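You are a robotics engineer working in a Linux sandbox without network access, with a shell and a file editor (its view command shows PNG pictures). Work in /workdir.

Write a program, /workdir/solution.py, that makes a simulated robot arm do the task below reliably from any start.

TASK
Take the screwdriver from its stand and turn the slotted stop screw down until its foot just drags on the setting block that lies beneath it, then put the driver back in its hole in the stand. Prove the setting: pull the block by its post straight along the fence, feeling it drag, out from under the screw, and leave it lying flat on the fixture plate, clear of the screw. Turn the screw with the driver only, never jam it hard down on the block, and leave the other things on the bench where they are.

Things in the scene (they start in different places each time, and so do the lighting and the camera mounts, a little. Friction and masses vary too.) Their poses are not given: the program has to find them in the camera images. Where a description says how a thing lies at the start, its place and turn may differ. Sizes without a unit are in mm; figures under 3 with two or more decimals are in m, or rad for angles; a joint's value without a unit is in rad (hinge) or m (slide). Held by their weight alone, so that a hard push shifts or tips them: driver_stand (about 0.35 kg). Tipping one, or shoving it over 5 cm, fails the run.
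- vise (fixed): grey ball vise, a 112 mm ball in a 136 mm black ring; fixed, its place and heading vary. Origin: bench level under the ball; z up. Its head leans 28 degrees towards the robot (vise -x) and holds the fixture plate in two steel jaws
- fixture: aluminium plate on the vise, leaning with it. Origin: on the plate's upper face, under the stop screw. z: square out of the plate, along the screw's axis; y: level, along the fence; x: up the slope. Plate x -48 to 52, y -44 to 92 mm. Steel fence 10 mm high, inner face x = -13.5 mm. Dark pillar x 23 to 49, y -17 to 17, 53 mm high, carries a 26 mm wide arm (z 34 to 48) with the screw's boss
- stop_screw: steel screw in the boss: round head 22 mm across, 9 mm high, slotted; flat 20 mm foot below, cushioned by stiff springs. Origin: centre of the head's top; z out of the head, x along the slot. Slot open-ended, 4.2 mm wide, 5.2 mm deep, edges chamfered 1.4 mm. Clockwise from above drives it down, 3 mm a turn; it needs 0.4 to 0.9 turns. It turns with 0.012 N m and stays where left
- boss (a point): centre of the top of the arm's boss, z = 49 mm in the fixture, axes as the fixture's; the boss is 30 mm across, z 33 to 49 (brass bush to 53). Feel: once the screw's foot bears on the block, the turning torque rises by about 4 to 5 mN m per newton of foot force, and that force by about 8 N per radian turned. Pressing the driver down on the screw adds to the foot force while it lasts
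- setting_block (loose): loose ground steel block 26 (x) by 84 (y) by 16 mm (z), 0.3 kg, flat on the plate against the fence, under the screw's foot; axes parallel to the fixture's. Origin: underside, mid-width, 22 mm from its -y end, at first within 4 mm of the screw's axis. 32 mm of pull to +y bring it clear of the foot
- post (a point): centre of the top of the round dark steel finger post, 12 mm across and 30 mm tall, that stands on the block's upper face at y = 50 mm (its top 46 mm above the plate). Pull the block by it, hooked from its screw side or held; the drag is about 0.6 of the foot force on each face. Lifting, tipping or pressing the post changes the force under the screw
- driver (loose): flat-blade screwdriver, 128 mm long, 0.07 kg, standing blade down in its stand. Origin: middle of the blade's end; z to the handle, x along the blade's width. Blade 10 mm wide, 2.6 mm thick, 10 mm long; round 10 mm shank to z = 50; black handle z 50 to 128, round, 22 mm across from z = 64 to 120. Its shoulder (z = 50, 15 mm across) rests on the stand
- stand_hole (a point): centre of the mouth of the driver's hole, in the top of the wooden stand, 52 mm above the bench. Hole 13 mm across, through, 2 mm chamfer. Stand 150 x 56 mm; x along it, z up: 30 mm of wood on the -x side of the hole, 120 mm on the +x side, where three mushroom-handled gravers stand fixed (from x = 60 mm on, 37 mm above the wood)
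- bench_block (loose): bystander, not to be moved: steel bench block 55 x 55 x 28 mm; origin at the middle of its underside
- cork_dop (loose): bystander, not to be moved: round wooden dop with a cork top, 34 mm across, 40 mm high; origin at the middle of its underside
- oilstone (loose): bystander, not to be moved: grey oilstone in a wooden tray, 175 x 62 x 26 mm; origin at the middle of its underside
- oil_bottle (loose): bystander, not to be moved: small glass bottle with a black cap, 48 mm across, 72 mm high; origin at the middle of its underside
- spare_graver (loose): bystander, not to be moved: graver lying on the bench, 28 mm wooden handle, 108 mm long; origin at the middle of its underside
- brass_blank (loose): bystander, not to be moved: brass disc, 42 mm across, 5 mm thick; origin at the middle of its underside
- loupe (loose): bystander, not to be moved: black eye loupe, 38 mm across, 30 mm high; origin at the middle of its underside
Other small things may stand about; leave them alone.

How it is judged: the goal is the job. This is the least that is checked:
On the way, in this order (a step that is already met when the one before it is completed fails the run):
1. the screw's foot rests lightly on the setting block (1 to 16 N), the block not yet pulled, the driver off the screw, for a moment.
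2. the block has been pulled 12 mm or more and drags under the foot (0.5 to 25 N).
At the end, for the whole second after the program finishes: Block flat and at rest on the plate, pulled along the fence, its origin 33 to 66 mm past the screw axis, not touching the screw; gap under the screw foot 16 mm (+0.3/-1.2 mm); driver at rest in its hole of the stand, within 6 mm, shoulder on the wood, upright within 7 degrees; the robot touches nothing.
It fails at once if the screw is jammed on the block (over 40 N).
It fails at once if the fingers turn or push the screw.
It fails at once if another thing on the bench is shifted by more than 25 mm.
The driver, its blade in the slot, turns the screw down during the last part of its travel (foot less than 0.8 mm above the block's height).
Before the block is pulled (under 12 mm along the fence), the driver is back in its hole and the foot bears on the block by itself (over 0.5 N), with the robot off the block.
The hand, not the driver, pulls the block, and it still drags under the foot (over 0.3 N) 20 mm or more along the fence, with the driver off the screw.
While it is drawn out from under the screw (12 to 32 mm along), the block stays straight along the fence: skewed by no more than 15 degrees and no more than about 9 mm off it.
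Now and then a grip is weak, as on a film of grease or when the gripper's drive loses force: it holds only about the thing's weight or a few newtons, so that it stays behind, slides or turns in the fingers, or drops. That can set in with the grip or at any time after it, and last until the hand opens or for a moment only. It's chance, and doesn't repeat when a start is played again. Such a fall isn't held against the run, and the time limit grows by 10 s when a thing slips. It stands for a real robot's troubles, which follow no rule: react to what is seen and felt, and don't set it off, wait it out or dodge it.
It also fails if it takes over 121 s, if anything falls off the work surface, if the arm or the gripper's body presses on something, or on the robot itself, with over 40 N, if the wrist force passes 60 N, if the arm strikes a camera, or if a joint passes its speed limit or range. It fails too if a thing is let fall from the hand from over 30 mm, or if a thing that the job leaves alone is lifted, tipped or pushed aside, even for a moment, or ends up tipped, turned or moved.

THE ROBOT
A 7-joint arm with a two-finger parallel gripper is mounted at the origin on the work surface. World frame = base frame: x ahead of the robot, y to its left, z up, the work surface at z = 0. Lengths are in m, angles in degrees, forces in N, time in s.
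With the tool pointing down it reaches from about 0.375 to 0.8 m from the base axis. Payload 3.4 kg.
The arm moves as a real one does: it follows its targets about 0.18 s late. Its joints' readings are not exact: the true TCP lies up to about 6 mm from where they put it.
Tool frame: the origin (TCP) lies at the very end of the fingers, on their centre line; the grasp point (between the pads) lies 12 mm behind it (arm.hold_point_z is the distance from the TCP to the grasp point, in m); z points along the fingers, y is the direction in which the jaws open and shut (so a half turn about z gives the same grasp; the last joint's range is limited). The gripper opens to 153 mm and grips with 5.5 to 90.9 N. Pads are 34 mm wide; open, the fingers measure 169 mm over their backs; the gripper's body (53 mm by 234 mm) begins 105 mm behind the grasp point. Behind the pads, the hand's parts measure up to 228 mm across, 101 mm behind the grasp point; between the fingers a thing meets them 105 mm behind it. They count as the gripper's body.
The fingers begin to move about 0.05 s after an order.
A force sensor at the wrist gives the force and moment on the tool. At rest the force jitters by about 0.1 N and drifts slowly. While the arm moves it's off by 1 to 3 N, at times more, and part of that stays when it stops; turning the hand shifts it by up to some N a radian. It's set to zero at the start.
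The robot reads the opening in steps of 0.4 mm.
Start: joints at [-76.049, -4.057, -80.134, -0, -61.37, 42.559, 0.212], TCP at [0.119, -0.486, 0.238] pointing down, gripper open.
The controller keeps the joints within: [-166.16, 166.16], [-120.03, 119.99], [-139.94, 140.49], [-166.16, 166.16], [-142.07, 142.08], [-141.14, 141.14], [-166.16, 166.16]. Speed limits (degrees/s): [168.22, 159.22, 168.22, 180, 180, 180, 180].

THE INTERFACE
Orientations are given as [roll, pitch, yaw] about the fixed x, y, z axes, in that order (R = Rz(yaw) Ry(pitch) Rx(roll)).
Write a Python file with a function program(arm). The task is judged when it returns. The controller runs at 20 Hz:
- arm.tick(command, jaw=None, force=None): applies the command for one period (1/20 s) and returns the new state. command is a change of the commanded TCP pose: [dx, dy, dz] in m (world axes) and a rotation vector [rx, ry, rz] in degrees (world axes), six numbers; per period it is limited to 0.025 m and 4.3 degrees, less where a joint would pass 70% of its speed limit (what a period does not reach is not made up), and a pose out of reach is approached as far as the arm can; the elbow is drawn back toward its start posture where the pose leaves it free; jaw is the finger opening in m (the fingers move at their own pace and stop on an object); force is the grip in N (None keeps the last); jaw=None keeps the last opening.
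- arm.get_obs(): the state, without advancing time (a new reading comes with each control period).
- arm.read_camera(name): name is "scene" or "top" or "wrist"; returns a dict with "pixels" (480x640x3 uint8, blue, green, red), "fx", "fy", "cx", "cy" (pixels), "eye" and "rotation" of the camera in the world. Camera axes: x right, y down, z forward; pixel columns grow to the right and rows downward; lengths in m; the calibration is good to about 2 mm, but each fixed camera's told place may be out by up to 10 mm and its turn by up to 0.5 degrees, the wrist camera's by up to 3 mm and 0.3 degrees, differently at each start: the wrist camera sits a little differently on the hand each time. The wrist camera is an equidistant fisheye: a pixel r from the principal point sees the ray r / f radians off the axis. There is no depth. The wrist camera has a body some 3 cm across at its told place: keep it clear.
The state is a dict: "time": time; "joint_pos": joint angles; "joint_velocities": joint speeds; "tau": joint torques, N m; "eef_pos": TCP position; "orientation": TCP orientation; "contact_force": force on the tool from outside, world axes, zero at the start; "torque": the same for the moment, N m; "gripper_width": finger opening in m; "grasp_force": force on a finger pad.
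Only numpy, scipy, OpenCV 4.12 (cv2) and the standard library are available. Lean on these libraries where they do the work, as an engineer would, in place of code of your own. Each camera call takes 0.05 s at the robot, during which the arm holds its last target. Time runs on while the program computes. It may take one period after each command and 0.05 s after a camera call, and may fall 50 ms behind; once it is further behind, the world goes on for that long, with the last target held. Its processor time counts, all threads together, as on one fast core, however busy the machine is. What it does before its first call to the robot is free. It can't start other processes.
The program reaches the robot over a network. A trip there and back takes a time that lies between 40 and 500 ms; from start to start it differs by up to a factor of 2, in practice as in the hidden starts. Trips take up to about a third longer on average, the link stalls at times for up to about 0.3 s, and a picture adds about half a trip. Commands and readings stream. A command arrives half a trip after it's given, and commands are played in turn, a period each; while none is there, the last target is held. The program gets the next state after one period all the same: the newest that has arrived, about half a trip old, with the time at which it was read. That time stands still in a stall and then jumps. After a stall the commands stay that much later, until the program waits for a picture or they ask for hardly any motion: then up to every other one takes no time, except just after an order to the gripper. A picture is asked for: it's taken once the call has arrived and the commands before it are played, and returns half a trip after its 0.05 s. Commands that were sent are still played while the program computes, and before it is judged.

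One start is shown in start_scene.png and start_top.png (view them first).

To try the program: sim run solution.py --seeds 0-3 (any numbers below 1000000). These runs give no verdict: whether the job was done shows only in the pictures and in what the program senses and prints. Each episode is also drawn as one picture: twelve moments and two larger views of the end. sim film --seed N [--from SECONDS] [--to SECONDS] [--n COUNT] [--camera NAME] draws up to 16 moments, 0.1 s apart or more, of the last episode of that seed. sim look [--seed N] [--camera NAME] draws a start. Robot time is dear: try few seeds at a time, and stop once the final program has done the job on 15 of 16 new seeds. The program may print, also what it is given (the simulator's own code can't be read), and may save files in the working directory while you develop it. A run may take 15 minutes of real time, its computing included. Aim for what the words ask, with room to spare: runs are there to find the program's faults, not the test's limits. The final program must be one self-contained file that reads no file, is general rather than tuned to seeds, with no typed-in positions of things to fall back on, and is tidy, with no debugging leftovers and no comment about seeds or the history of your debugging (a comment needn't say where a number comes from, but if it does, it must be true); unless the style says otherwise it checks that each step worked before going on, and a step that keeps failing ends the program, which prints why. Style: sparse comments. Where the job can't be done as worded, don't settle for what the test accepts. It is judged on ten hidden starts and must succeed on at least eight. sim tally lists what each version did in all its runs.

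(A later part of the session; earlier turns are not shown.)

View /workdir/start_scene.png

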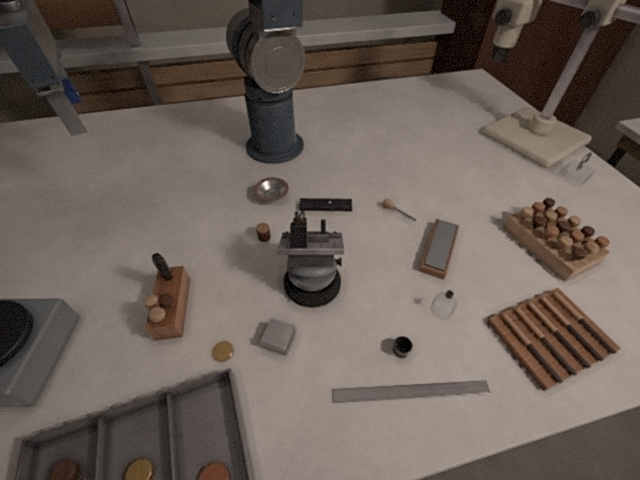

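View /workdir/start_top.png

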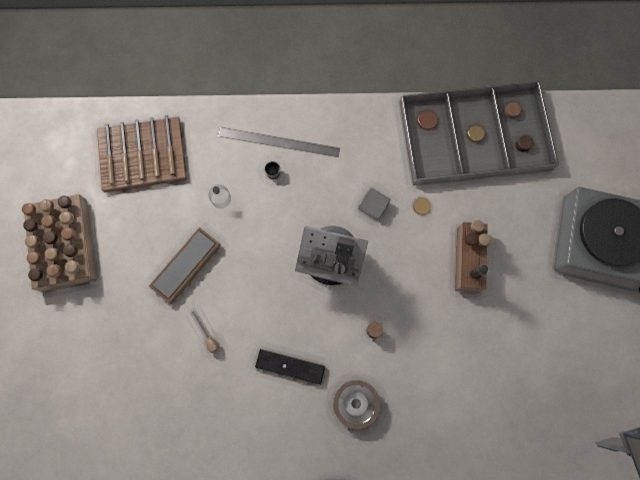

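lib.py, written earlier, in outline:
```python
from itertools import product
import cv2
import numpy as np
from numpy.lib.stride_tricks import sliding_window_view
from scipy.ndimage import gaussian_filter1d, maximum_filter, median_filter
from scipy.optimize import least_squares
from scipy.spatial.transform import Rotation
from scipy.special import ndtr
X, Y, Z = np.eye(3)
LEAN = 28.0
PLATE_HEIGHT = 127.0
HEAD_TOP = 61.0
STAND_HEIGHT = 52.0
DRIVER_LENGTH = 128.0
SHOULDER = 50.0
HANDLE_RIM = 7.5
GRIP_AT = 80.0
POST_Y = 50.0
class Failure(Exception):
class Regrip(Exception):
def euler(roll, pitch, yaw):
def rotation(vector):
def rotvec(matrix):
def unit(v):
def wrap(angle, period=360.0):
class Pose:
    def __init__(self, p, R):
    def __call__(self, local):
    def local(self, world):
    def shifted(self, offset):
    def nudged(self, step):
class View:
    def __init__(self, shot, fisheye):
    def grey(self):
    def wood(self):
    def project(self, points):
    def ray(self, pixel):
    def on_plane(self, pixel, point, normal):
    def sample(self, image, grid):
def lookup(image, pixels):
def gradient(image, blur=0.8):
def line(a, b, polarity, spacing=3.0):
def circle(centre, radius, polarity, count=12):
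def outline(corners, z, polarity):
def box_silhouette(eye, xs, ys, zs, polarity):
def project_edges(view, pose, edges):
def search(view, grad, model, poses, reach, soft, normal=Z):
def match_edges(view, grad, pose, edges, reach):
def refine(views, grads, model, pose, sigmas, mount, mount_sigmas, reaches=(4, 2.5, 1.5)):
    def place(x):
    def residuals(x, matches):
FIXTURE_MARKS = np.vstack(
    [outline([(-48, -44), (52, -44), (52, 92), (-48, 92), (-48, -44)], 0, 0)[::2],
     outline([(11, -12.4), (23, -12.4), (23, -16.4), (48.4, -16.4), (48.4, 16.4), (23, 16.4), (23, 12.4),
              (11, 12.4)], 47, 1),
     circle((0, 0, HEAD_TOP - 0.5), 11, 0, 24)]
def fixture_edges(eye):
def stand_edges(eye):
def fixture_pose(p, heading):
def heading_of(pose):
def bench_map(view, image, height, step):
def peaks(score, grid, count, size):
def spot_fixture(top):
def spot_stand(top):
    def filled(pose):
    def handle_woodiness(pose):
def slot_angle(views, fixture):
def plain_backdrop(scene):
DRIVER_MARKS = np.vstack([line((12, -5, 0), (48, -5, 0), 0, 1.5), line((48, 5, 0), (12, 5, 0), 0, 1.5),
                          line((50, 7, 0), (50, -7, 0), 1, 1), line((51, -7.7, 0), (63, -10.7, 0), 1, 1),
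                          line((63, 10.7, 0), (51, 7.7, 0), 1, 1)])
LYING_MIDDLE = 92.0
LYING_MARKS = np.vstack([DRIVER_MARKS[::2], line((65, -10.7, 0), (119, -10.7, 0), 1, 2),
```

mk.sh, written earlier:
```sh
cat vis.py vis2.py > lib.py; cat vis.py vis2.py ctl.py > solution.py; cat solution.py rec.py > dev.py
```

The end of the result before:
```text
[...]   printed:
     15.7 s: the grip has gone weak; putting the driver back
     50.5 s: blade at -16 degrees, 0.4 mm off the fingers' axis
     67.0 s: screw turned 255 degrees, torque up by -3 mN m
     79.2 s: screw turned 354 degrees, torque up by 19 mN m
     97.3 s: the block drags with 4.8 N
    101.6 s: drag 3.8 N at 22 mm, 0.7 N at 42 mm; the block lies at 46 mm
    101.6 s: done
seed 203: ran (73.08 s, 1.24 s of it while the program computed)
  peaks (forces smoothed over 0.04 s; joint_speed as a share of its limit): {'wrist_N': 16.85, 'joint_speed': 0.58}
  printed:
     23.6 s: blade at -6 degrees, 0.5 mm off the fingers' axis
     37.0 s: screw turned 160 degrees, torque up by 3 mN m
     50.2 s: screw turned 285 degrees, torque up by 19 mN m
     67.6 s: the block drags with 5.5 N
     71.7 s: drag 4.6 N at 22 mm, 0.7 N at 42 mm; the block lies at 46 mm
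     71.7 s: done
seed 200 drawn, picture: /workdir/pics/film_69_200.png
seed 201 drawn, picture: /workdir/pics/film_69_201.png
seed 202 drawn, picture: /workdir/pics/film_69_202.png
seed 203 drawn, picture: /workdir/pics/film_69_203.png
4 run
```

```bash
cd /workdir && sim film --seed 202 --from 14 --to 44 --n 16
```

View /workdir/pics/film_69_202.png

```text
picture: /workdir/pics/part_3_202.png
```

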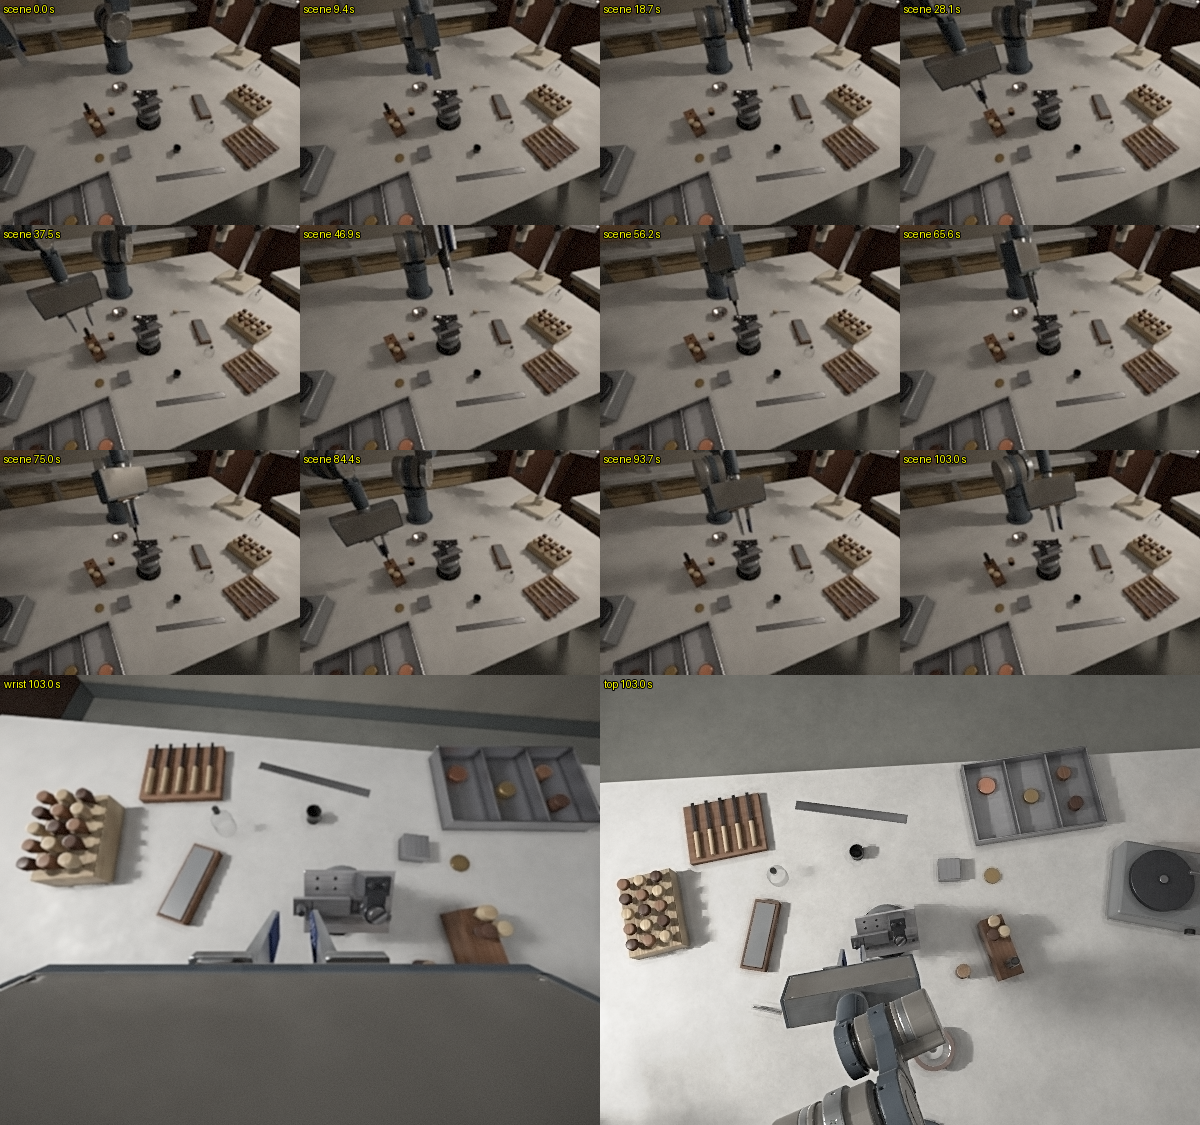

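```bash
cd /workdir && sim run solution.py --seeds 204-209 | grep -v -e printed -e drawn
```

```text
seed 204: ran (77.13 s, 1.29 s of it while the program computed)
  peaks (forces smoothed over 0.04 s; joint_speed as a share of its limit): {'wrist_N': 19.15, 'joint_speed': 0.43}
     25.4 s: blade at 82 degrees, 1.1 mm off the fingers' axis
     41.7 s: screw turned 242 degrees, torque up by 1 mN m
     52.6 s: screw turned 297 degrees, torque up by 23 mN m
     71.2 s: the block drags with 7.0 N
     75.7 s: drag 6.4 N at 22 mm, 1.0 N at 42 mm; the block lies at 47 mm
     75.7 s: done
seed 205: ran (77.01 s, 1.32 s of it while the program computed)
  peaks (forces smoothed over 0.04 s; joint_speed as a share of its limit): {'wrist_N': 13.35, 'joint_speed': 0.68}
     14.0 s: the grip has gone weak; putting the driver back
     27.5 s: blade at 2 degrees, 0.1 mm off the fingers' axis
     41.0 s: screw turned 174 degrees, torque up by -3 mN m
     54.2 s: screw turned 303 degrees, torque up by 25 mN m
     71.3 s: the block drags with 6.4 N
     75.6 s: drag 5.5 N at 22 mm, 0.7 N at 42 mm; the block lies at 46 mm
     75.6 s: done
seed 206: ran (66.03 s, 1.2 s of it while the program computed)
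  peaks (forces smoothed over 0.04 s; joint_speed as a share of its limit): {'wrist_N': 18.81, 'joint_speed': 0.54}
     25.0 s: blade at -66 degrees, 0.2 mm off the fingers' axis
     40.8 s: screw turned 233 degrees, torque up by 19 mN m
     60.0 s: the block drags with 5.1 N
     64.6 s: drag 5.0 N at 22 mm, 1.4 N at 42 mm; the block lies at 47 mm
     64.6 s: done
seed 207: ran (4.73 s, 2.25 s of it while the program computed)
  peaks (forces smoothed over 0.04 s; joint_speed as a share of its limit): {'wrist_N': 0.02, 'joint_speed': 0.0}
      2.6 s: giving up: cannot make out the fixture and the stand
seed 208: ran (72.92 s, 1.2 s of it while the program computed)
  peaks (forces smoothed over 0.04 s; joint_speed as a share of its limit): {'wrist_N': 14.34, 'joint_speed': 0.43}
     23.9 s: blade at 72 degrees, 0.4 mm off the fingers' axis
     38.7 s: screw turned 205 degrees, torque up by 0 mN m
     48.9 s: screw turned 247 degrees, torque up by 18 mN m
     67.3 s: the block drags with 4.9 N
     71.5 s: drag 4.2 N at 22 mm, 0.7 N at 42 mm; the block lies at 45 mm
     71.5 s: done
seed 209: ran (62.42 s, 1.26 s of it while the program computed)
  peaks (forces smoothed over 0.04 s; joint_speed as a share of its limit): {'wrist_N': 13.8, 'joint_speed': 0.69}
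     22.8 s: blade at -4 degrees, 0.1 mm off the fingers' axis
     39.0 s: screw turned 238 degrees, torque up by 22 mN m
     56.9 s: the block drags with 5.5 N
     61.0 s: drag 5.3 N at 22 mm, 1.1 N at 42 mm; the block lies at 46 mm
     61.0 s: done
6 run
```

```bash
cd /workdir && cat rec.py; sed -n 77,330p vis.py; sim run dev.py --seeds 207 | tail -4; ls -t d | head -2; ls
```

```text


_program = program
def program(arm):
    import pickle
    log, pics = [], []
    class Rec:
        hold_point_z = arm.hold_point_z
        def get_obs(self): return arm.get_obs()
        def tick(self, c, **k):
            o = arm.tick(c, **k); log.append((dict(o), np.array(c), k)); return o
        def read_camera(self, n):
            c = arm.read_camera(n); pics.append((n, c, dict(arm.get_obs()), len(log))); return c
    try:
        _program(Rec())
    finally:
        name = 'd/r_%d.pkl' % (pics[0][1]['eye'][0] * 1e6)
        print(name)
        pickle.dump((log, pics), open(name, 'wb'))
# ---------------------------------------------------------------- pictures and edge models

class View:
    def __init__(self, shot, fisheye):
        self.pixels = shot["pixels"].astype(np.float32)
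        self.focal = np.array([shot["fx"], shot["fy"]])
        self.centre = np.array([shot["cx"], shot["cy"]])
        self.told = self.pose = Pose(np.asarray(shot["eye"]) * 1e3, euler(*shot["rotation"]))
        self.fisheye = fisheye

    @property
    def grey(self):
        return cv2.cvtColor(self.pixels, cv2.COLOR_BGR2GRAY)

    @property
    def wood(self):
        """Red less blue, with the bench taken as neutral."""
        blue, _, red = cv2.split(self.pixels)
        return red - blue * np.median((red[:360:8, ::8] + 1) / (blue[:360:8, ::8] + 1))

    def project(self, points):
        q = self.pose.local(points)
        if not self.fisheye:
            return self.centre + self.focal * q[..., :2] / q[..., 2:]
        r = np.hypot(q[..., :1], q[..., 1:2]) + 1e-9
        return self.centre + self.focal * q[..., :2] * np.arctan2(r, q[..., 2:]) / r

    def ray(self, pixel):
        xy = (np.asarray(pixel, float) - self.centre) / self.focal
        if self.fisheye:
            r = np.linalg.norm(xy) + 1e-9
            xy = xy * np.tan(r) / r
        return self.pose.R @ unit(np.r_[xy, 1.0])

    def on_plane(self, pixel, point, normal):
        ray = self.ray(pixel)
        return self.pose.p + ray * ((point - self.pose.p) @ normal) / (ray @ normal)

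    def sample(self, image, grid):
        return lookup(image, self.project(grid))


def lookup(image, pixels):
    return cv2.remap(image, pixels.astype(np.float32), None, cv2.INTER_CUBIC, borderMode=cv2.BORDER_REPLICATE)


def gradient(image, blur=0.8):
    smooth = cv2.GaussianBlur(image.astype(np.float32), (0, 0), blur)
    return np.dstack([cv2.Sobel(smooth, cv2.CV_32F, dx, 1 - dx, scale=0.125) for dx in (1, 0)])


# An edge model has a row per point: place, direction along the edge, and polarity
# (+1: brighter to the right of that direction as seen from above, -1: darker, 0: either).

def line(a, b, polarity, spacing=3.0):
    a, b = np.array(a, float), np.array(b, float)
    count = int(np.linalg.norm(b - a) / spacing) + 1
    points = a + np.outer((np.arange(count) + 0.5) / count, b - a)
    return np.c_[points, np.tile(unit(b - a), (count, 1)), np.full(count, polarity)]


def circle(centre, radius, polarity, count=12):
    t = np.linspace(0, 2 * np.pi, count, endpoint=False)
    return np.c_[centre + radius * np.c_[np.cos(t), np.sin(t), 0 * t],
                 -np.sin(t), np.cos(t), 0 * t, np.full(count, polarity)]


def outline(corners, z, polarity):
    return np.vstack([line((*a, z), (*b, z), polarity) for a, b in zip(corners, corners[1:])])


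def box_silhouette(eye, xs, ys, zs, polarity):
    """The sides of a box: the lower edge of those that face the eye, the upper edge of the rest."""
    corners = np.array([(xs[0], ys[0]), (xs[1], ys[0]), (xs[1], ys[1]), (xs[0], ys[1])], float)
    rows = []
    for a, b in zip(corners, np.roll(corners, -1, axis=0)):
        facing = (eye[:2] - a) @ [b[1] - a[1], a[0] - b[0]] > 0
        rows.append(outline([a, b], zs[0] if facing else zs[1], polarity))
    return np.vstack(rows)


def project_edges(view, pose, edges):
    pixels = view.project(pose(edges[:, :3]))
    along = unit(view.project(pose(edges[:, :3] + 0.5 * edges[:, 3:6])) - pixels)
    return pixels, np.c_[-along[:, 1], along[:, 0]]


def search(view, grad, model, poses, reach, soft, normal=Z):
    """Best of the poses, each slid up to `reach` pixels over the picture: (score, pose)."""
    pad, size = reach + 1, 2 * reach + 1
    field = grad / np.sqrt(np.sum(grad ** 2, axis=2, keepdims=True) + soft ** 2)
    windows = sliding_window_view(np.pad(field, ((pad, pad), (pad, pad), (0, 0))), (size, size), (0, 1))
    best = (-np.inf, None)
    for pose in poses:
        edges = model(pose.local(view.pose.p))
        pixels, normals = project_edges(view, pose, edges)
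        u, v = np.clip(np.rint(pixels), 0, np.array(grad.shape[1::-1]) - 1).astype(int).T + 1
        across = np.einsum("nchw,nc->nhw", windows[v, u], normals.astype(np.float32))
        signed = edges[:, 6] != 0
        scores = (np.tensordot(edges[signed, 6], across[signed], 1) + np.abs(across[~signed]).sum(0)) / len(edges)
        row, col = np.unravel_index(scores.argmax(), scores.shape)
        if scores[row, col] > best[0]:
            pixel = view.project(pose.p) + [col - reach, row - reach]
            best = (scores[row, col], Pose(view.on_plane(pixel, pose.p, normal), pose.R))
    return best


def match_edges(view, grad, pose, edges, reach):
    """The strongest edge across each model point: (rows found, pixels, normals, weights)."""
    pixels, normals = project_edges(view, pose, edges)
    steps = np.arange(-reach, reach + 0.01, 0.25)
    across = np.einsum("nsc,nc->ns", lookup(grad, pixels[:, None] + steps[:, None] * normals[:, None]), normals)
    across = np.where(edges[:, 6:] == 0, np.abs(across), across * edges[:, 6:])
    peak, strength = across.argmax(1), across.max(1)
    found = (peak > 0) & (peak < len(steps) - 1) & (strength > 2.5)
    pixels = pixels + steps[peak, None] * normals
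    return found, pixels[found], normals[found], np.minimum(strength[found] / 10, 1)


def refine(views, grads, model, pose, sigmas, mount, mount_sigmas, reaches=(4, 2.5, 1.5)):
    """Fit an object's pose and the wrist camera's mounting error to the edges in the views.

    Returns the pose, the mounting error and the share of the model that was found."""
    spread = np.r_[sigmas, mount_sigmas]

    def place(x):
        for view in views:
            view.pose = view.told.nudged(mount + x[6:] * spread[6:])
        return pose.nudged(x[:6] * spread[:6])

    def residuals(x, matches):
        now = place(x)
        errors = [np.sum((view.project(now(points)) - pixels) * normals, axis=1) * weights
                  for view, (points, pixels, normals, weights) in zip(views, matches)]
        errors = np.concatenate(errors) / 0.5
        return np.r_[np.sign(errors) * np.sqrt(np.log1p(errors ** 2)), 2 * x]

    x = np.zeros(12)
    for reach in reaches:
        now, matches, shares = place(x), [], []
        for view, grad in zip(views, grads):
            edges = model(now.local(view.pose.p))
            found, *match = match_edges(view, grad, now, edges, reach)
            matches.append((edges[found, :3], *match))
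            shares.append(found.mean())
        x = least_squares(residuals, x, args=(matches,), method="lm", ftol=1e-3, max_nfev=130).x
    return place(x), mount + x[6:] * spread[6:], min(shares)
  printed:
      2.5 s: giving up: cannot make out the fixture and the stand
    d/r_340667.pkl
1 run
r_340667.pkl
r_321409.pkl
base.py
case.sh
ctl.py
d
dev.py
dev_blip.py
dev_drop120.py
dev_drop225.py
dev_drop235.py
dev_drop42.py
dev_drop50.py
dev_early.py
dev_grease.py
dev_lift.py
dev_turn.py
dump.py
ik.py
inj.py
kin.py
lib.py
m.png
m2.png
mk.sh
p0.py
p1.py
p2.py
pics
plot.py
rec.py
scene.png
solution.py
start_scene.png
start_top.png
t.py
t2.py
tb.py
tm.py
top.png
tq.py
tq2.py
v.py
vis.py
vis2.py
```

```bash
cd /workdir && sed -n 1,108p vis2.py; sed -n 215,400p vis.py; cat t.py | head -40; ls d; cat > t3.py <<E
from lib import *
import pickle,sys
log,pics=pickle.load(open('d/r_340667.pkl','rb'))
v=View(pics[0][1],False)
f=spot_fixture(v);s=spot_stand(v);print(f[0],f[1].p,s[0],s[1].p)
im=pics[0][1]['pixels'].copy()
for (sc,p),m in ((f,fixture_edges),(s,stand_edges)):
    for q in v.project(p(m(p.local(v.pose.p))[:,:3])): cv2.circle(im,tuple(int(x) for x in q),1,(0,255,0))
cv2.imwrite('m.png',cv2.resize(np.hstack([pics[0][1]['pixels'],im]),None,fx=1.4,fy=1.4))
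E
python3 t3.py
```

View /workdir/m.png

```text


# ---------------------------------------------------------------- finding the things

FIXTURE_MARKS = np.vstack(
    [outline([(-48, -44), (52, -44), (52, 92), (-48, 92), (-48, -44)], 0, 0)[::2],
     outline([(11, -12.4), (23, -12.4), (23, -16.4), (48.4, -16.4), (48.4, 16.4), (23, 16.4), (23, 12.4),
              (11, 12.4)], 47, 1),
     circle((0, 0, HEAD_TOP - 0.5), 11, 0, 24)]
    + [circle((x, y, 0), 2.2, 1) for x in (25, 40) for y in (45, 72)]
    + [circle((-18.5, y, 12.5), 3.2, 1) for y in (-30.2, 74.2)])


def fixture_edges(eye):
    return FIXTURE_MARKS


def stand_edges(eye):
    return box_silhouette(eye, (-30, 120), (-28, 28), (-STAND_HEIGHT, 0), -1)


def fixture_pose(p, heading):
    return Pose(p, euler(0, -LEAN, heading))


def heading_of(pose):
    return np.degrees(np.arctan2(-pose.R[0, 1], pose.R[1, 1]))


def bench_map(view, image, height, step):
    """The image laid flat over the arm's reach, and the place of each of its cells."""
    x, y = np.meshgrid(np.arange(250, 900, step), np.arange(-600, 600, step), indexing="ij")
    grid = np.dstack([x, y, np.full(x.shape, height)])
    return view.sample(image, grid), grid


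def peaks(score, grid, count, size):
    reachable = np.abs(np.hypot(grid[..., 0], grid[..., 1]) - 590) < 260
    cells = np.argwhere((score == maximum_filter(score, size)) & reachable)
    return [grid[tuple(c)] for c in cells[np.argsort(-score[tuple(cells.T)])[:count]]]


def spot_fixture(top):
    """The fixture's rough pose, from the top camera."""
    darkness = np.clip(1 - top.grey / np.median(top.grey), 0, 0.4) * (top.wood < 12)
    flat, grid = bench_map(top, darkness.astype(np.float32), PLATE_HEIGHT, 5)
    blob = cv2.blur(flat, (21, 25)) - cv2.blur(flat, (45, 49))
    grad = gradient(top.grey)
    found = [search(top, grad, fixture_edges, [fixture_pose(p - 15 * Y, h) for h in range(-48, 49, 4)], 30, 6)
             for p in peaks(blob, grid, 3, 21)]
    return max(found, key=lambda f: f[0])


def spot_stand(top):
    """The stand's rough pose, from the top camera."""
    wood = top.wood
    flat, grid = bench_map(top, np.clip(wood / 20, 0, 1), STAND_HEIGHT, 5)
    blob = cv2.blur(flat, (11, 11)) - cv2.blur(flat, (37, 37))
    grad = gradient(wood, 1.2)
    found = [search(top, grad, stand_edges, [Pose(p - 45 * euler(0, 0, h)[:, 0], euler(0, 0, h))
                                             for h in range(-90, 90, 6)], 22, 3)
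             for p in peaks(blob, grid, 4, 21)]

    def filled(pose):
        x, y = np.meshgrid(np.arange(-25, 116, 4), np.arange(-20, 21, 4))
        return np.mean(top.sample(wood, pose(np.dstack([x, y, 0 * x]))) > 10)

    def handle_woodiness(pose):
        return top.sample(wood, pose(np.outer(np.arange(30, 78, 3), Z)[None])).mean()

    score, pose = max(((score * filled(pose), pose) for score, pose in found), key=lambda f: f[0])
    return score, min(pose, pose.nudged([90, 0, 0, 0, 0, 180]), key=handle_woodiness)


def slot_angle(views, fixture):
    """The slot's direction in the fixture, modulo a half turn, and how clear it is (0 to 1)."""
    x, y = np.meshgrid(*2 * [np.arange(-10, 10.1, 0.5)])
    inside = np.hypot(x, y) < 8
    total = 0
    for view in views:
        patch = np.sqrt(view.sample(view.grey, fixture(np.dstack([x, y, 0 * x + HEAD_TOP - 1]))).clip(0))
        g = gradient(patch, 1.0)[inside] @ [1, 1j]
        total += np.sum(g ** 2) / np.sum(np.abs(g) ** 2)
    return wrap(np.degrees(np.angle(total)) / 2 + 90, 180), abs(total) / len(views)


def plain_backdrop(scene):
    """A ray of the scene camera, a little above its middle, that ends on bare bench."""
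    grey = cv2.GaussianBlur(scene.grey, (0, 0), 2)
    clutter = cv2.dilate(np.linalg.norm(gradient(grey), axis=2), np.ones((91, 71))) / (cv2.blur(grey, (71, 91)) + 1)
    v, u = np.mgrid[130:260, 130:500]
    cost = clutter[v, u] + 2e-5 * np.abs(u - 250)
    return scene.ray([u.flat[cost.argmin()], v.flat[cost.argmin()]])


# Side view of the driver: x from the blade's end to the handle, z towards the camera.
DRIVER_MARKS = np.vstack([line((12, -5, 0), (48, -5, 0), 0, 1.5), line((48, 5, 0), (12, 5, 0), 0, 1.5),
                          line((50, 7, 0), (50, -7, 0), 1, 1), line((51, -7.7, 0), (63, -10.7, 0), 1, 1),
                          line((63, 10.7, 0), (51, 7.7, 0), 1, 1)])


# The whole driver lying on the bench, about the middle of its handle.
LYING_MIDDLE = 92.0
LYING_MARKS = np.vstack([DRIVER_MARKS[::2], line((65, -10.7, 0), (119, -10.7, 0), 1, 2),
                         line((119, 10.7, 0), (65, 10.7, 0), 1, 2), line((128, -6, 0), (128, 6, 0), 1, 1.5)])
LYING_MARKS[:, 0] -= LYING_MIDDLE


    for reach in reaches:
        now, matches, shares = place(x), [], []
        for view, grad in zip(views, grads):
            edges = model(now.local(view.pose.p))
            found, *match = match_edges(view, grad, now, edges, reach)
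            matches.append((edges[found, :3], *match))
            shares.append(found.mean())
        x = least_squares(residuals, x, args=(matches,), method="lm", ftol=1e-3, max_nfev=130).x
    return place(x), mount + x[6:] * spread[6:], min(shares)
from solution import *
import pickle,sys,glob
H=lambda o:Pose(o['eef_pos']*1e3,euler(*o['orientation']))
for f in sorted(glob.glob('d/r_*')):
    log,pics=pickle.load(open(f,'rb'))
    W=[(View(c,True),H(o),o) for n,c,o,_ in pics if n=='wrist'];v,h,o=W[4];cam=Pose(h.local(v.pose.p),h.R.T@v.pose.R);print(f,end=' ')
    for v,h,o in W:
        if .02<o['gripper_width']<.025: print(np.round(handle_ends(v,cam)).astype(int),end='')
    print()
F.pkl
ba.pkl
kin.pkl
p1.pkl
p2.pkl
r_304725.pkl
r_306635.pkl
r_310004.pkl
r_314381.pkl
r_319215.pkl
r_320482.pkl
r_320790.pkl
r_321409.pkl
r_322439.pkl
r_322499.pkl
r_325973.pkl
r_328974.pkl
r_329977.pkl
r_335024.pkl
r_336864.pkl
r_339940.pkl
r_340169.pkl
r_340667.pkl
r_344600.pkl
r_345587.pkl
r_346783.pkl
s_304.7255.pkl
s_306.6358.pkl
s_310.0042.pkl
s_314.3819.pkl
s_319.2154.pkl
s_320.4823.pkl
s_321.4091.pkl
s_322.4999.pkl
s_325.9734.pkl
s_329.9778.pkl
s_335.0249.pkl
s_339.9405.pkl
s_340.1694.pkl
s_344.6001.pkl
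s_345.5879.pkl
s_346.7836.pkl
start_222428299.pkl
0.36014484942435676 [584.19750234  96.36794458 127.        ] 0.6137821696540086 [ 485.23110002 -276.41718455   52.        ]
```

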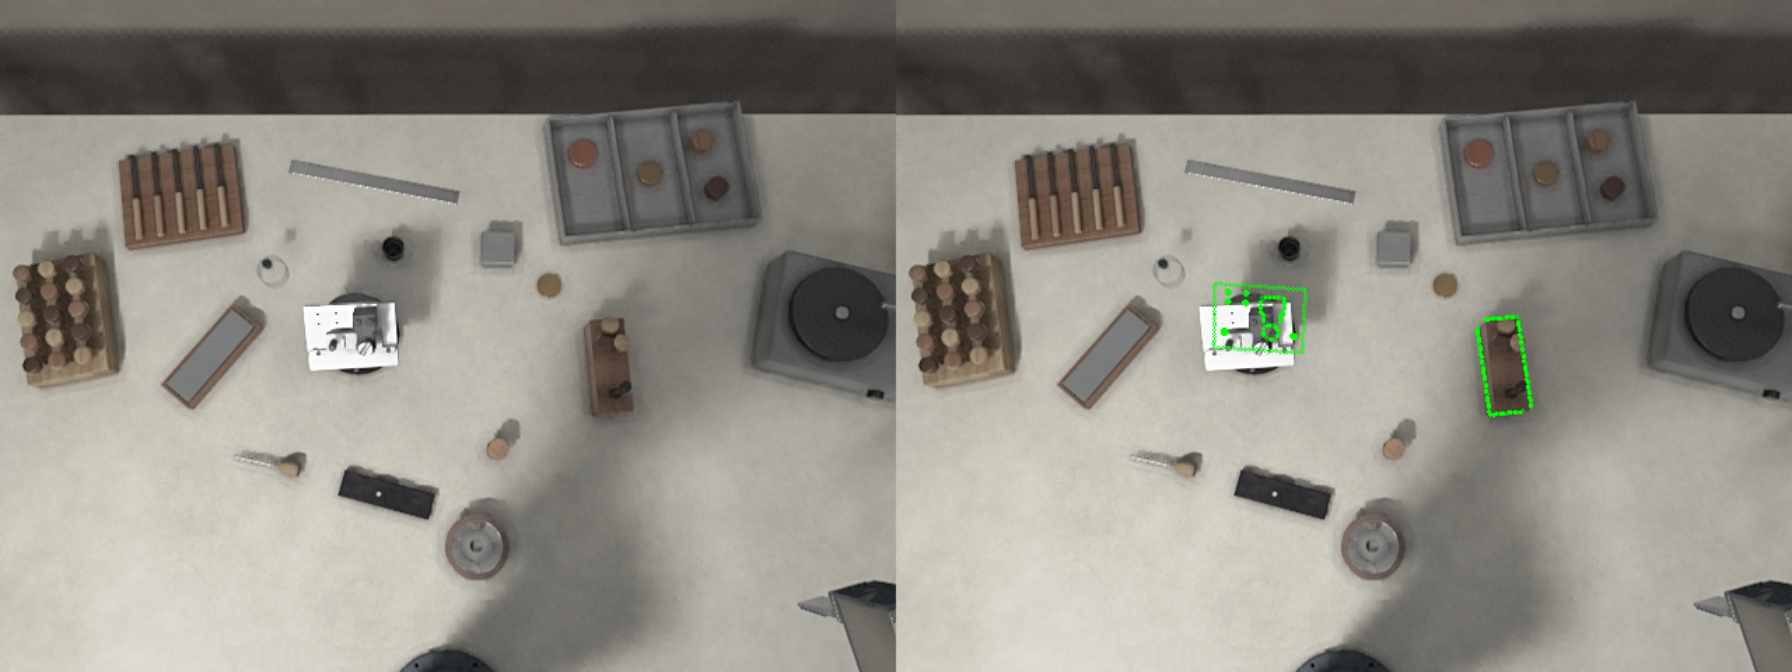

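```bash
cd /workdir && time sim look --seed 300 --camera top; ls -t pics | head -2; python3 -c "
import cv2,glob,os
f=max(glob.glob('pics/*'),key=os.path.getmtime);print(f,cv2.imread(f).shape)"
```

```text
picture: /workdir/pics/look_7.png
look_7.png
film_75_209.png
pics/look_7.png (480, 640, 3)

real	0m2.268s
user	0m0.040s
sys	0m0.005s
```

```bash
cd /workdir && mkdir -p tops && for s in $(seq 300 379); do f=$(sim look --seed $s --camera top | awk '{print $2}'); cp $f tops/$s.png; done; ls tops | wc -l
python3 - <<E
s=open('vis2.py').read()
old=s[s.index('    darkness = np.clip(1 - top.grey'):s.index('    found = [search(top, grad, fixture_edges')]
new='''    grad = gradient(top.grey)
    busy = np.minimum(np.linalg.norm(grad, axis=2), 8) * (cv2.dilate(top.wood, np.ones((5, 5))) < 20)
    flat, grid = bench_map(top, cv2.blur(busy, (3, 3)), PLATE_HEIGHT, 5)
    blob = cv2.blur(flat, (21, 25))
'''
open('vis2.py','w').write(s.replace(old,new).replace("for p in peaks(blob, grid, 3, 21)]","for p in peaks(blob, grid, 4, 21)]"))
E
sh mk.sh
cat > t3.py <<E
from lib import *
import lib,pickle,sys,glob,time
shots=[(f,pickle.load(open(f,'rb'))[1][0][1]) for f in sorted(glob.glob('d/r_*'))]
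ref=shots[0][1]
shots+=[(f,dict(ref,pixels=cv2.imread(f))) for f in sorted(glob.glob('tops/*'))]
P=[];op=lib.peaks
def pk(*a):
    r=op(*a);P.append(r);return r
lib.peaks=pk
T=[]
for n,c in shots:
    v=View(c,False);P.clear();t=time.time()
    f=spot_fixture(v);s=spot_stand(v)
    d=[np.linalg.norm((p-15*Y-f[1].p)[:2]) for p in P[0]]
    print(n,'%.2f'%f[0],f[1].p[:2].round(),round(heading_of(f[1])),'rank',np.argmin(d),round(min(d)),'| %.2f'%s[0],s[1].p[:2].round(),round(heading_of(s[1])),'%.1fs'%(time.time()-t))
    im=c['pixels'].copy()
    for (sc,p),m in ((f,fixture_edges),(s,stand_edges)):
        for q in v.project(p(m(p.local(v.pose.p))[::2,:3])): im[int(q[1]),int(q[0])]=(0,255,0)
    u=v.project(f[1]([0,24,0])).astype(int);T.append(im[u[1]-45:u[1]+45,u[0]-55:u[0]+55])
while len(T)%13:T.append(T[0]*0)
cv2.imwrite('m.png',np.vstack([np.hstack(T[i:i+13]) for i in range(0,len(T),13)]))
E
python3 t3.py
```

View /workdir/m.png

```text
80
d/r_304725.pkl 0.74 [606.  92.] -8 rank 0 13 | 0.68 [ 492. -294.] -18 0.9s
d/r_306635.pkl 0.82 [510. 156.] 16 rank 0 6 | 0.73 [ 432. -268.] 0 0.9s
d/r_310004.pkl 0.77 [569.  55.] -16 rank 0 16 | 0.74 [ 504. -233.] 0 0.9s
d/r_314381.pkl 0.79 [492.  46.] -16 rank 0 13 | 0.75 [ 448. -235.] 6 0.9s
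d/r_319215.pkl 0.77 [615. 158.] -16 rank 0 31 | 0.67 [ 453. -209.] 18 0.9s
d/r_320482.pkl 0.78 [587.  66.] -8 rank 0 5 | 0.68 [ 484. -249.] -6 1.0s
d/r_320790.pkl 0.76 [520. 117.] -8 rank 0 20 | 0.74 [ 590. -304.] 0 0.9s
d/r_321409.pkl 0.74 [555.  78.] -16 rank 0 14 | 0.76 [ 502. -274.] -12 1.0s
d/r_322439.pkl 0.81 [656. -11.] 4 rank 0 11 | 0.74 [ 545. -364.] 6 0.9s
d/r_322499.pkl 0.76 [569.  63.] 8 rank 0 17 | 0.73 [ 473. -252.] -12 0.9s
d/r_325973.pkl 0.81 [588.  71.] -12 rank 0 8 | 0.76 [ 504. -213.] 6 1.0s
d/r_328974.pkl 0.75 [512.  99.] 12 rank 0 5 | 0.74 [ 552. -332.] 12 0.9s
d/r_329977.pkl 0.74 [608.  13.] -16 rank 0 7 | 0.77 [ 467. -266.] -30 0.9s
d/r_335024.pkl 0.74 [539.  11.] 4 rank 0 6 | 0.70 [ 470. -274.] 0 0.9s
d/r_336864.pkl 0.66 [540.  91.] -16 rank 0 16 | 0.68 [ 495. -307.] -6 0.9s
d/r_339940.pkl 0.79 [566.  54.] 8 rank 0 10 | 0.72 [ 446. -259.] -12 0.9s
d/r_340169.pkl 0.79 [624.  85.] 12 rank 0 17 | 0.70 [ 421. -279.] -30 0.9s
d/r_340667.pkl 0.73 [561. 113.] 4 rank 0 9 | 0.61 [ 485. -276.] 6 0.9s
d/r_344600.pkl 0.75 [606. 104.] -8 rank 0 28 | 0.66 [ 527. -226.] 12 0.9s
d/r_345587.pkl 0.74 [601.  -3.] -4 rank 0 24 | 0.73 [ 545. -363.] 12 0.9s
d/r_346783.pkl 0.70 [588.  65.] -12 rank 0 16 | 0.73 [ 500. -200.] 0 0.9s
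tops/300.png 0.64 [562.  27.] -4 rank 0 29 | 0.71 [ 473. -329.] -6 0.9s
tops/301.png 0.72 [556.  93.] 24 rank 0 7 | 0.73 [ 496. -254.] 18 0.9s
tops/302.png 0.79 [591.  67.] 12 rank 0 20 | 0.75 [ 588. -227.] 30 0.8s
tops/303.png 0.63 [588.  91.] -4 rank 0 16 | 0.66 [ 491. -294.] -18 0.9s
tops/304.png 0.72 [586.  89.] 12 rank 0 17 | 0.67 [ 565. -299.] -18 0.9s
tops/305.png 0.79 [596. 156.] 8 rank 0 11 | 0.74 [ 464. -236.] 6 0.9s
tops/306.png 0.71 [546.  64.] 20 rank 0 17 | 0.71 [ 512. -267.] 36 0.9s
tops/307.png 0.77 [574. 101.] 20 rank 0 9 | 0.68 [ 533. -398.] 24 0.9s
tops/308.png 0.72 [560.  33.] 8 rank 0 17 | 0.70 [ 584. -276.] 6 0.9s
tops/309.png 0.75 [566.  36.] 20 rank 0 15 | 0.69 [ 634. -272.] 30 0.9s
tops/310.png 0.74 [607.  53.] 4 rank 0 17 | 0.72 [ 476. -349.] -6 1.0s
tops/311.png 0.71 [545.  85.] 8 rank 0 16 | 0.67 [ 461. -324.] 24 1.0s
tops/312.png 0.75 [597. 126.] -12 rank 0 13 | 0.74 [ 583. -231.] -6 0.9s
tops/313.png 0.70 [494.  82.] 4 rank 0 13 | 0.71 [ 495. -217.] 0 0.9s
tops/314.png 0.71 [645.  61.] 8 rank 0 19 | 0.73 [ 609. -238.] 24 0.9s
tops/315.png 0.73 [524.  86.] 16 rank 0 15 | 0.67 [ 493. -327.] 24 0.9s
tops/316.png 0.77 [644.  -2.] 8 rank 0 17 | 0.75 [ 548. -293.] 24 1.0s
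tops/317.png 0.69 [609.  66.] 16 rank 0 19 | 0.73 [ 569. -191.] -12 0.9s
tops/318.png 0.69 [616. 105.] -8 rank 0 22 | 0.67 [ 577. -320.] 18 0.9s
tops/319.png 0.74 [562.  99.] 0 rank 0 11 | 0.68 [ 571. -256.] 30 0.9s
tops/320.png 0.73 [573. 128.] 4 rank 0 11 | 0.74 [ 518. -268.] 18 0.8s
tops/321.png 0.78 [586. 138.] 16 rank 0 13 | 0.80 [ 509. -190.] 12 0.8s
tops/322.png 0.69 [476.  72.] 0 rank 0 16 | 0.68 [ 484. -269.] 30 0.9s
tops/323.png 0.72 [621.  77.] 12 rank 0 9 | 0.74 [ 439. -265.] -18 0.8s
tops/324.png 0.73 [567.  81.] 0 rank 0 12 | 0.75 [ 626. -251.] 6 0.8s
tops/325.png 0.75 [493.  90.] 8 rank 0 17 | 0.73 [ 505. -296.] -12 0.8s
tops/326.png 0.76 [477.  34.] 28 rank 0 17 | 0.72 [ 483. -323.] 6 0.8s
tops/327.png 0.69 [493.  69.] -4 rank 0 15 | 0.70 [ 512. -211.] 24 0.7s
tops/328.png 0.75 [582.  55.] 8 rank 0 12 | 0.73 [ 503. -296.] -12 0.7s
tops/329.png 0.67 [500.  27.] 28 rank 0 23 | 0.72 [ 504. -357.] 6 0.8s
tops/330.png 0.74 [655.  60.] -4 rank 0 14 | 0.72 [ 474. -314.] -18 0.8s
tops/331.png 0.72 [570. 114.] 4 rank 0 16 | 0.68 [ 515. -273.] -12 0.8s
tops/332.png 0.77 [471.  64.] 12 rank 0 18 | 0.73 [ 500. -198.] -6 0.8s
tops/333.png 0.74 [596.  44.] 8 rank 0 18 | 0.63 [ 534. -299.] 12 0.8s
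tops/334.png 0.74 [573.  24.] -4 rank 0 26 | 0.73 [ 391. -266.] 6 0.8s
tops/335.png 0.75 [551.  24.] 4 rank 0 9 | 0.69 [ 457. -260.] 6 0.8s
tops/336.png 0.71 [631.  38.] -12 rank 0 13 | 0.78 [ 529. -290.] 24 0.8s
tops/337.png 0.71 [475. 100.] 20 rank 0 16 | 0.73 [ 503. -309.] 24 0.9s
tops/338.png 0.71 [550. 147.] 8 rank 0 18 | 0.69 [ 482. -216.] 24 0.8s
tops/339.png 0.68 [608.  86.] 16 rank 0 16 | 0.73 [ 530. -261.] 6 0.8s
tops/340.png 0.72 [566. 123.] 16 rank 0 13 | 0.65 [ 561. -270.] 12 0.8s
tops/341.png 0.70 [623.  94.] 12 rank 0 18 | 0.69 [ 422. -262.] -6 0.8s
tops/342.png 0.71 [493.  26.] 0 rank 0 12 | 0.76 [ 487. -261.] 30 0.9s
tops/343.png 0.75 [601.  -7.] -8 rank 0 8 | 0.72 [ 427. -336.] 0 0.8s
tops/344.png 0.75 [547.  67.] 0 rank 0 13 | 0.68 [ 536. -242.] 0 0.7s
tops/345.png 0.77 [520.  85.] 4 rank 0 14 | 0.74 [ 576. -190.] 0 0.7s
tops/346.png 0.68 [582. 143.] -8 rank 0 22 | 0.68 [ 566. -243.] 6 0.7s
tops/347.png 0.75 [500. 123.] 0 rank 0 17 | 0.71 [ 562. -260.] 6 0.7s
tops/348.png 0.68 [534.  93.] 4 rank 0 13 | 0.69 [ 492. -231.] -12 0.8s
tops/349.png 0.74 [594.  46.] -4 rank 0 11 | 0.75 [ 467. -275.] 18 0.8s
tops/350.png 0.74 [614.  40.] 8 rank 0 15 | 0.69 [ 465. -186.] -6 0.8s
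tops/351.png 0.82 [616.  10.] 4 rank 0 12 | 0.71 [ 409. -255.] -6 0.8s
tops/352.png 0.79 [577.  25.] 4 rank 0 15 | 0.71 [ 436. -287.] 0 0.8s
tops/353.png 0.71 [550.  21.] 16 rank 0 19 | 0.71 [ 497. -324.] 0 0.8s
tops/354.png 0.70 [548.  53.] 28 rank 0 14 | 0.64 [ 637. -233.] 36 0.8s
tops/355.png 0.66 [561.  67.] 8 rank 0 7 | 0.67 [ 519. -249.] 12 0.7s
tops/356.png 0.77 [552.  47.] -4 rank 0 29 | 0.73 [ 476. -328.] 6 0.7s
tops/357.png 0.73 [503.  33.] 20 rank 0 17 | 0.69 [ 436. -219.] -12 0.9s
tops/358.png 0.74 [587.  44.] 12 rank 0 22 | 0.64 [ 577. -278.] 6 1.0s
tops/359.png 0.74 [593.  19.] 16 rank 0 18 | 0.68 [ 546. -240.] -6 1.0s
tops/360.png 0.75 [604.  63.] 12 rank 0 17 | 0.66 [ 603. -252.] 0 0.9s
tops/361.png 0.71 [549.  51.] -4 rank 0 11 | 0.75 [ 523. -311.] 12 0.9s
tops/362.png 0.76 [469. 102.] -8 rank 0 24 | 0.68 [ 525. -316.] 6 0.9s
tops/363.png 0.79 [539. 145.] -12 rank 0 21 | 0.70 [ 515. -231.] 0 0.9s
tops/364.png 0.76 [466. 151.] -8 rank 0 25 | 0.73 [ 497. -234.] 30 1.0s
tops/365.png 0.74 [608.  71.] -4 rank 0 12 | 0.63 [ 586. -208.] 12 0.9s
tops/366.png 0.79 [493.  35.] 8 rank 0 12 | 0.69 [ 467. -262.] 24 0.9s
tops/367.png 0.66 [587. 122.] 12 rank 0 3 | 0.59 [ 615. -291.] 30 0.9s
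tops/368.png 0.74 [594. 100.] 4 rank 0 15 | 0.76 [ 476. -190.] -18 0.9s
tops/369.png 0.71 [540.  70.] -4 rank 0 14 | 0.65 [ 548. -278.] 6 0.9s
tops/370.png 0.73 [549. 109.] 16 rank 0 17 | 0.72 [ 545. -353.] 0 0.9s
tops/371.png 0.77 [477. 104.] -4 rank 0 19 | 0.70 [ 526. -263.] 36 0.9s
tops/372.png 0.73 [632. 155.] -8 rank 0 20 | 0.71 [ 528. -243.] 6 1.0s
tops/373.png 0.63 [592. 122.] -4 rank 0 14 | 0.74 [ 561. -276.] 30 0.9s
tops/374.png 0.76 [581.  96.] 20 rank 0 11 | 0.69 [ 435. -263.] 18 0.9s
tops/375.png 0.78 [627. 118.] -8 rank 0 19 | 0.72 [ 440. -217.] 24 0.9s
tops/376.png 0.66 [519. 110.] -12 rank 0 22 | 0.67 [ 498. -344.] -6 0.9s
tops/377.png 0.74 [506.  29.] -4 rank 0 15 | 0.63 [ 566. -256.] -6 0.9s
tops/378.png 0.67 [543.  33.] -12 rank 0 32 | 0.65 [ 471. -218.] 12 1.0s
tops/379.png 0.69 [574.  14.] 0 rank 0 27 | 0.65 [ 560. -280.] -24 0.9s
```

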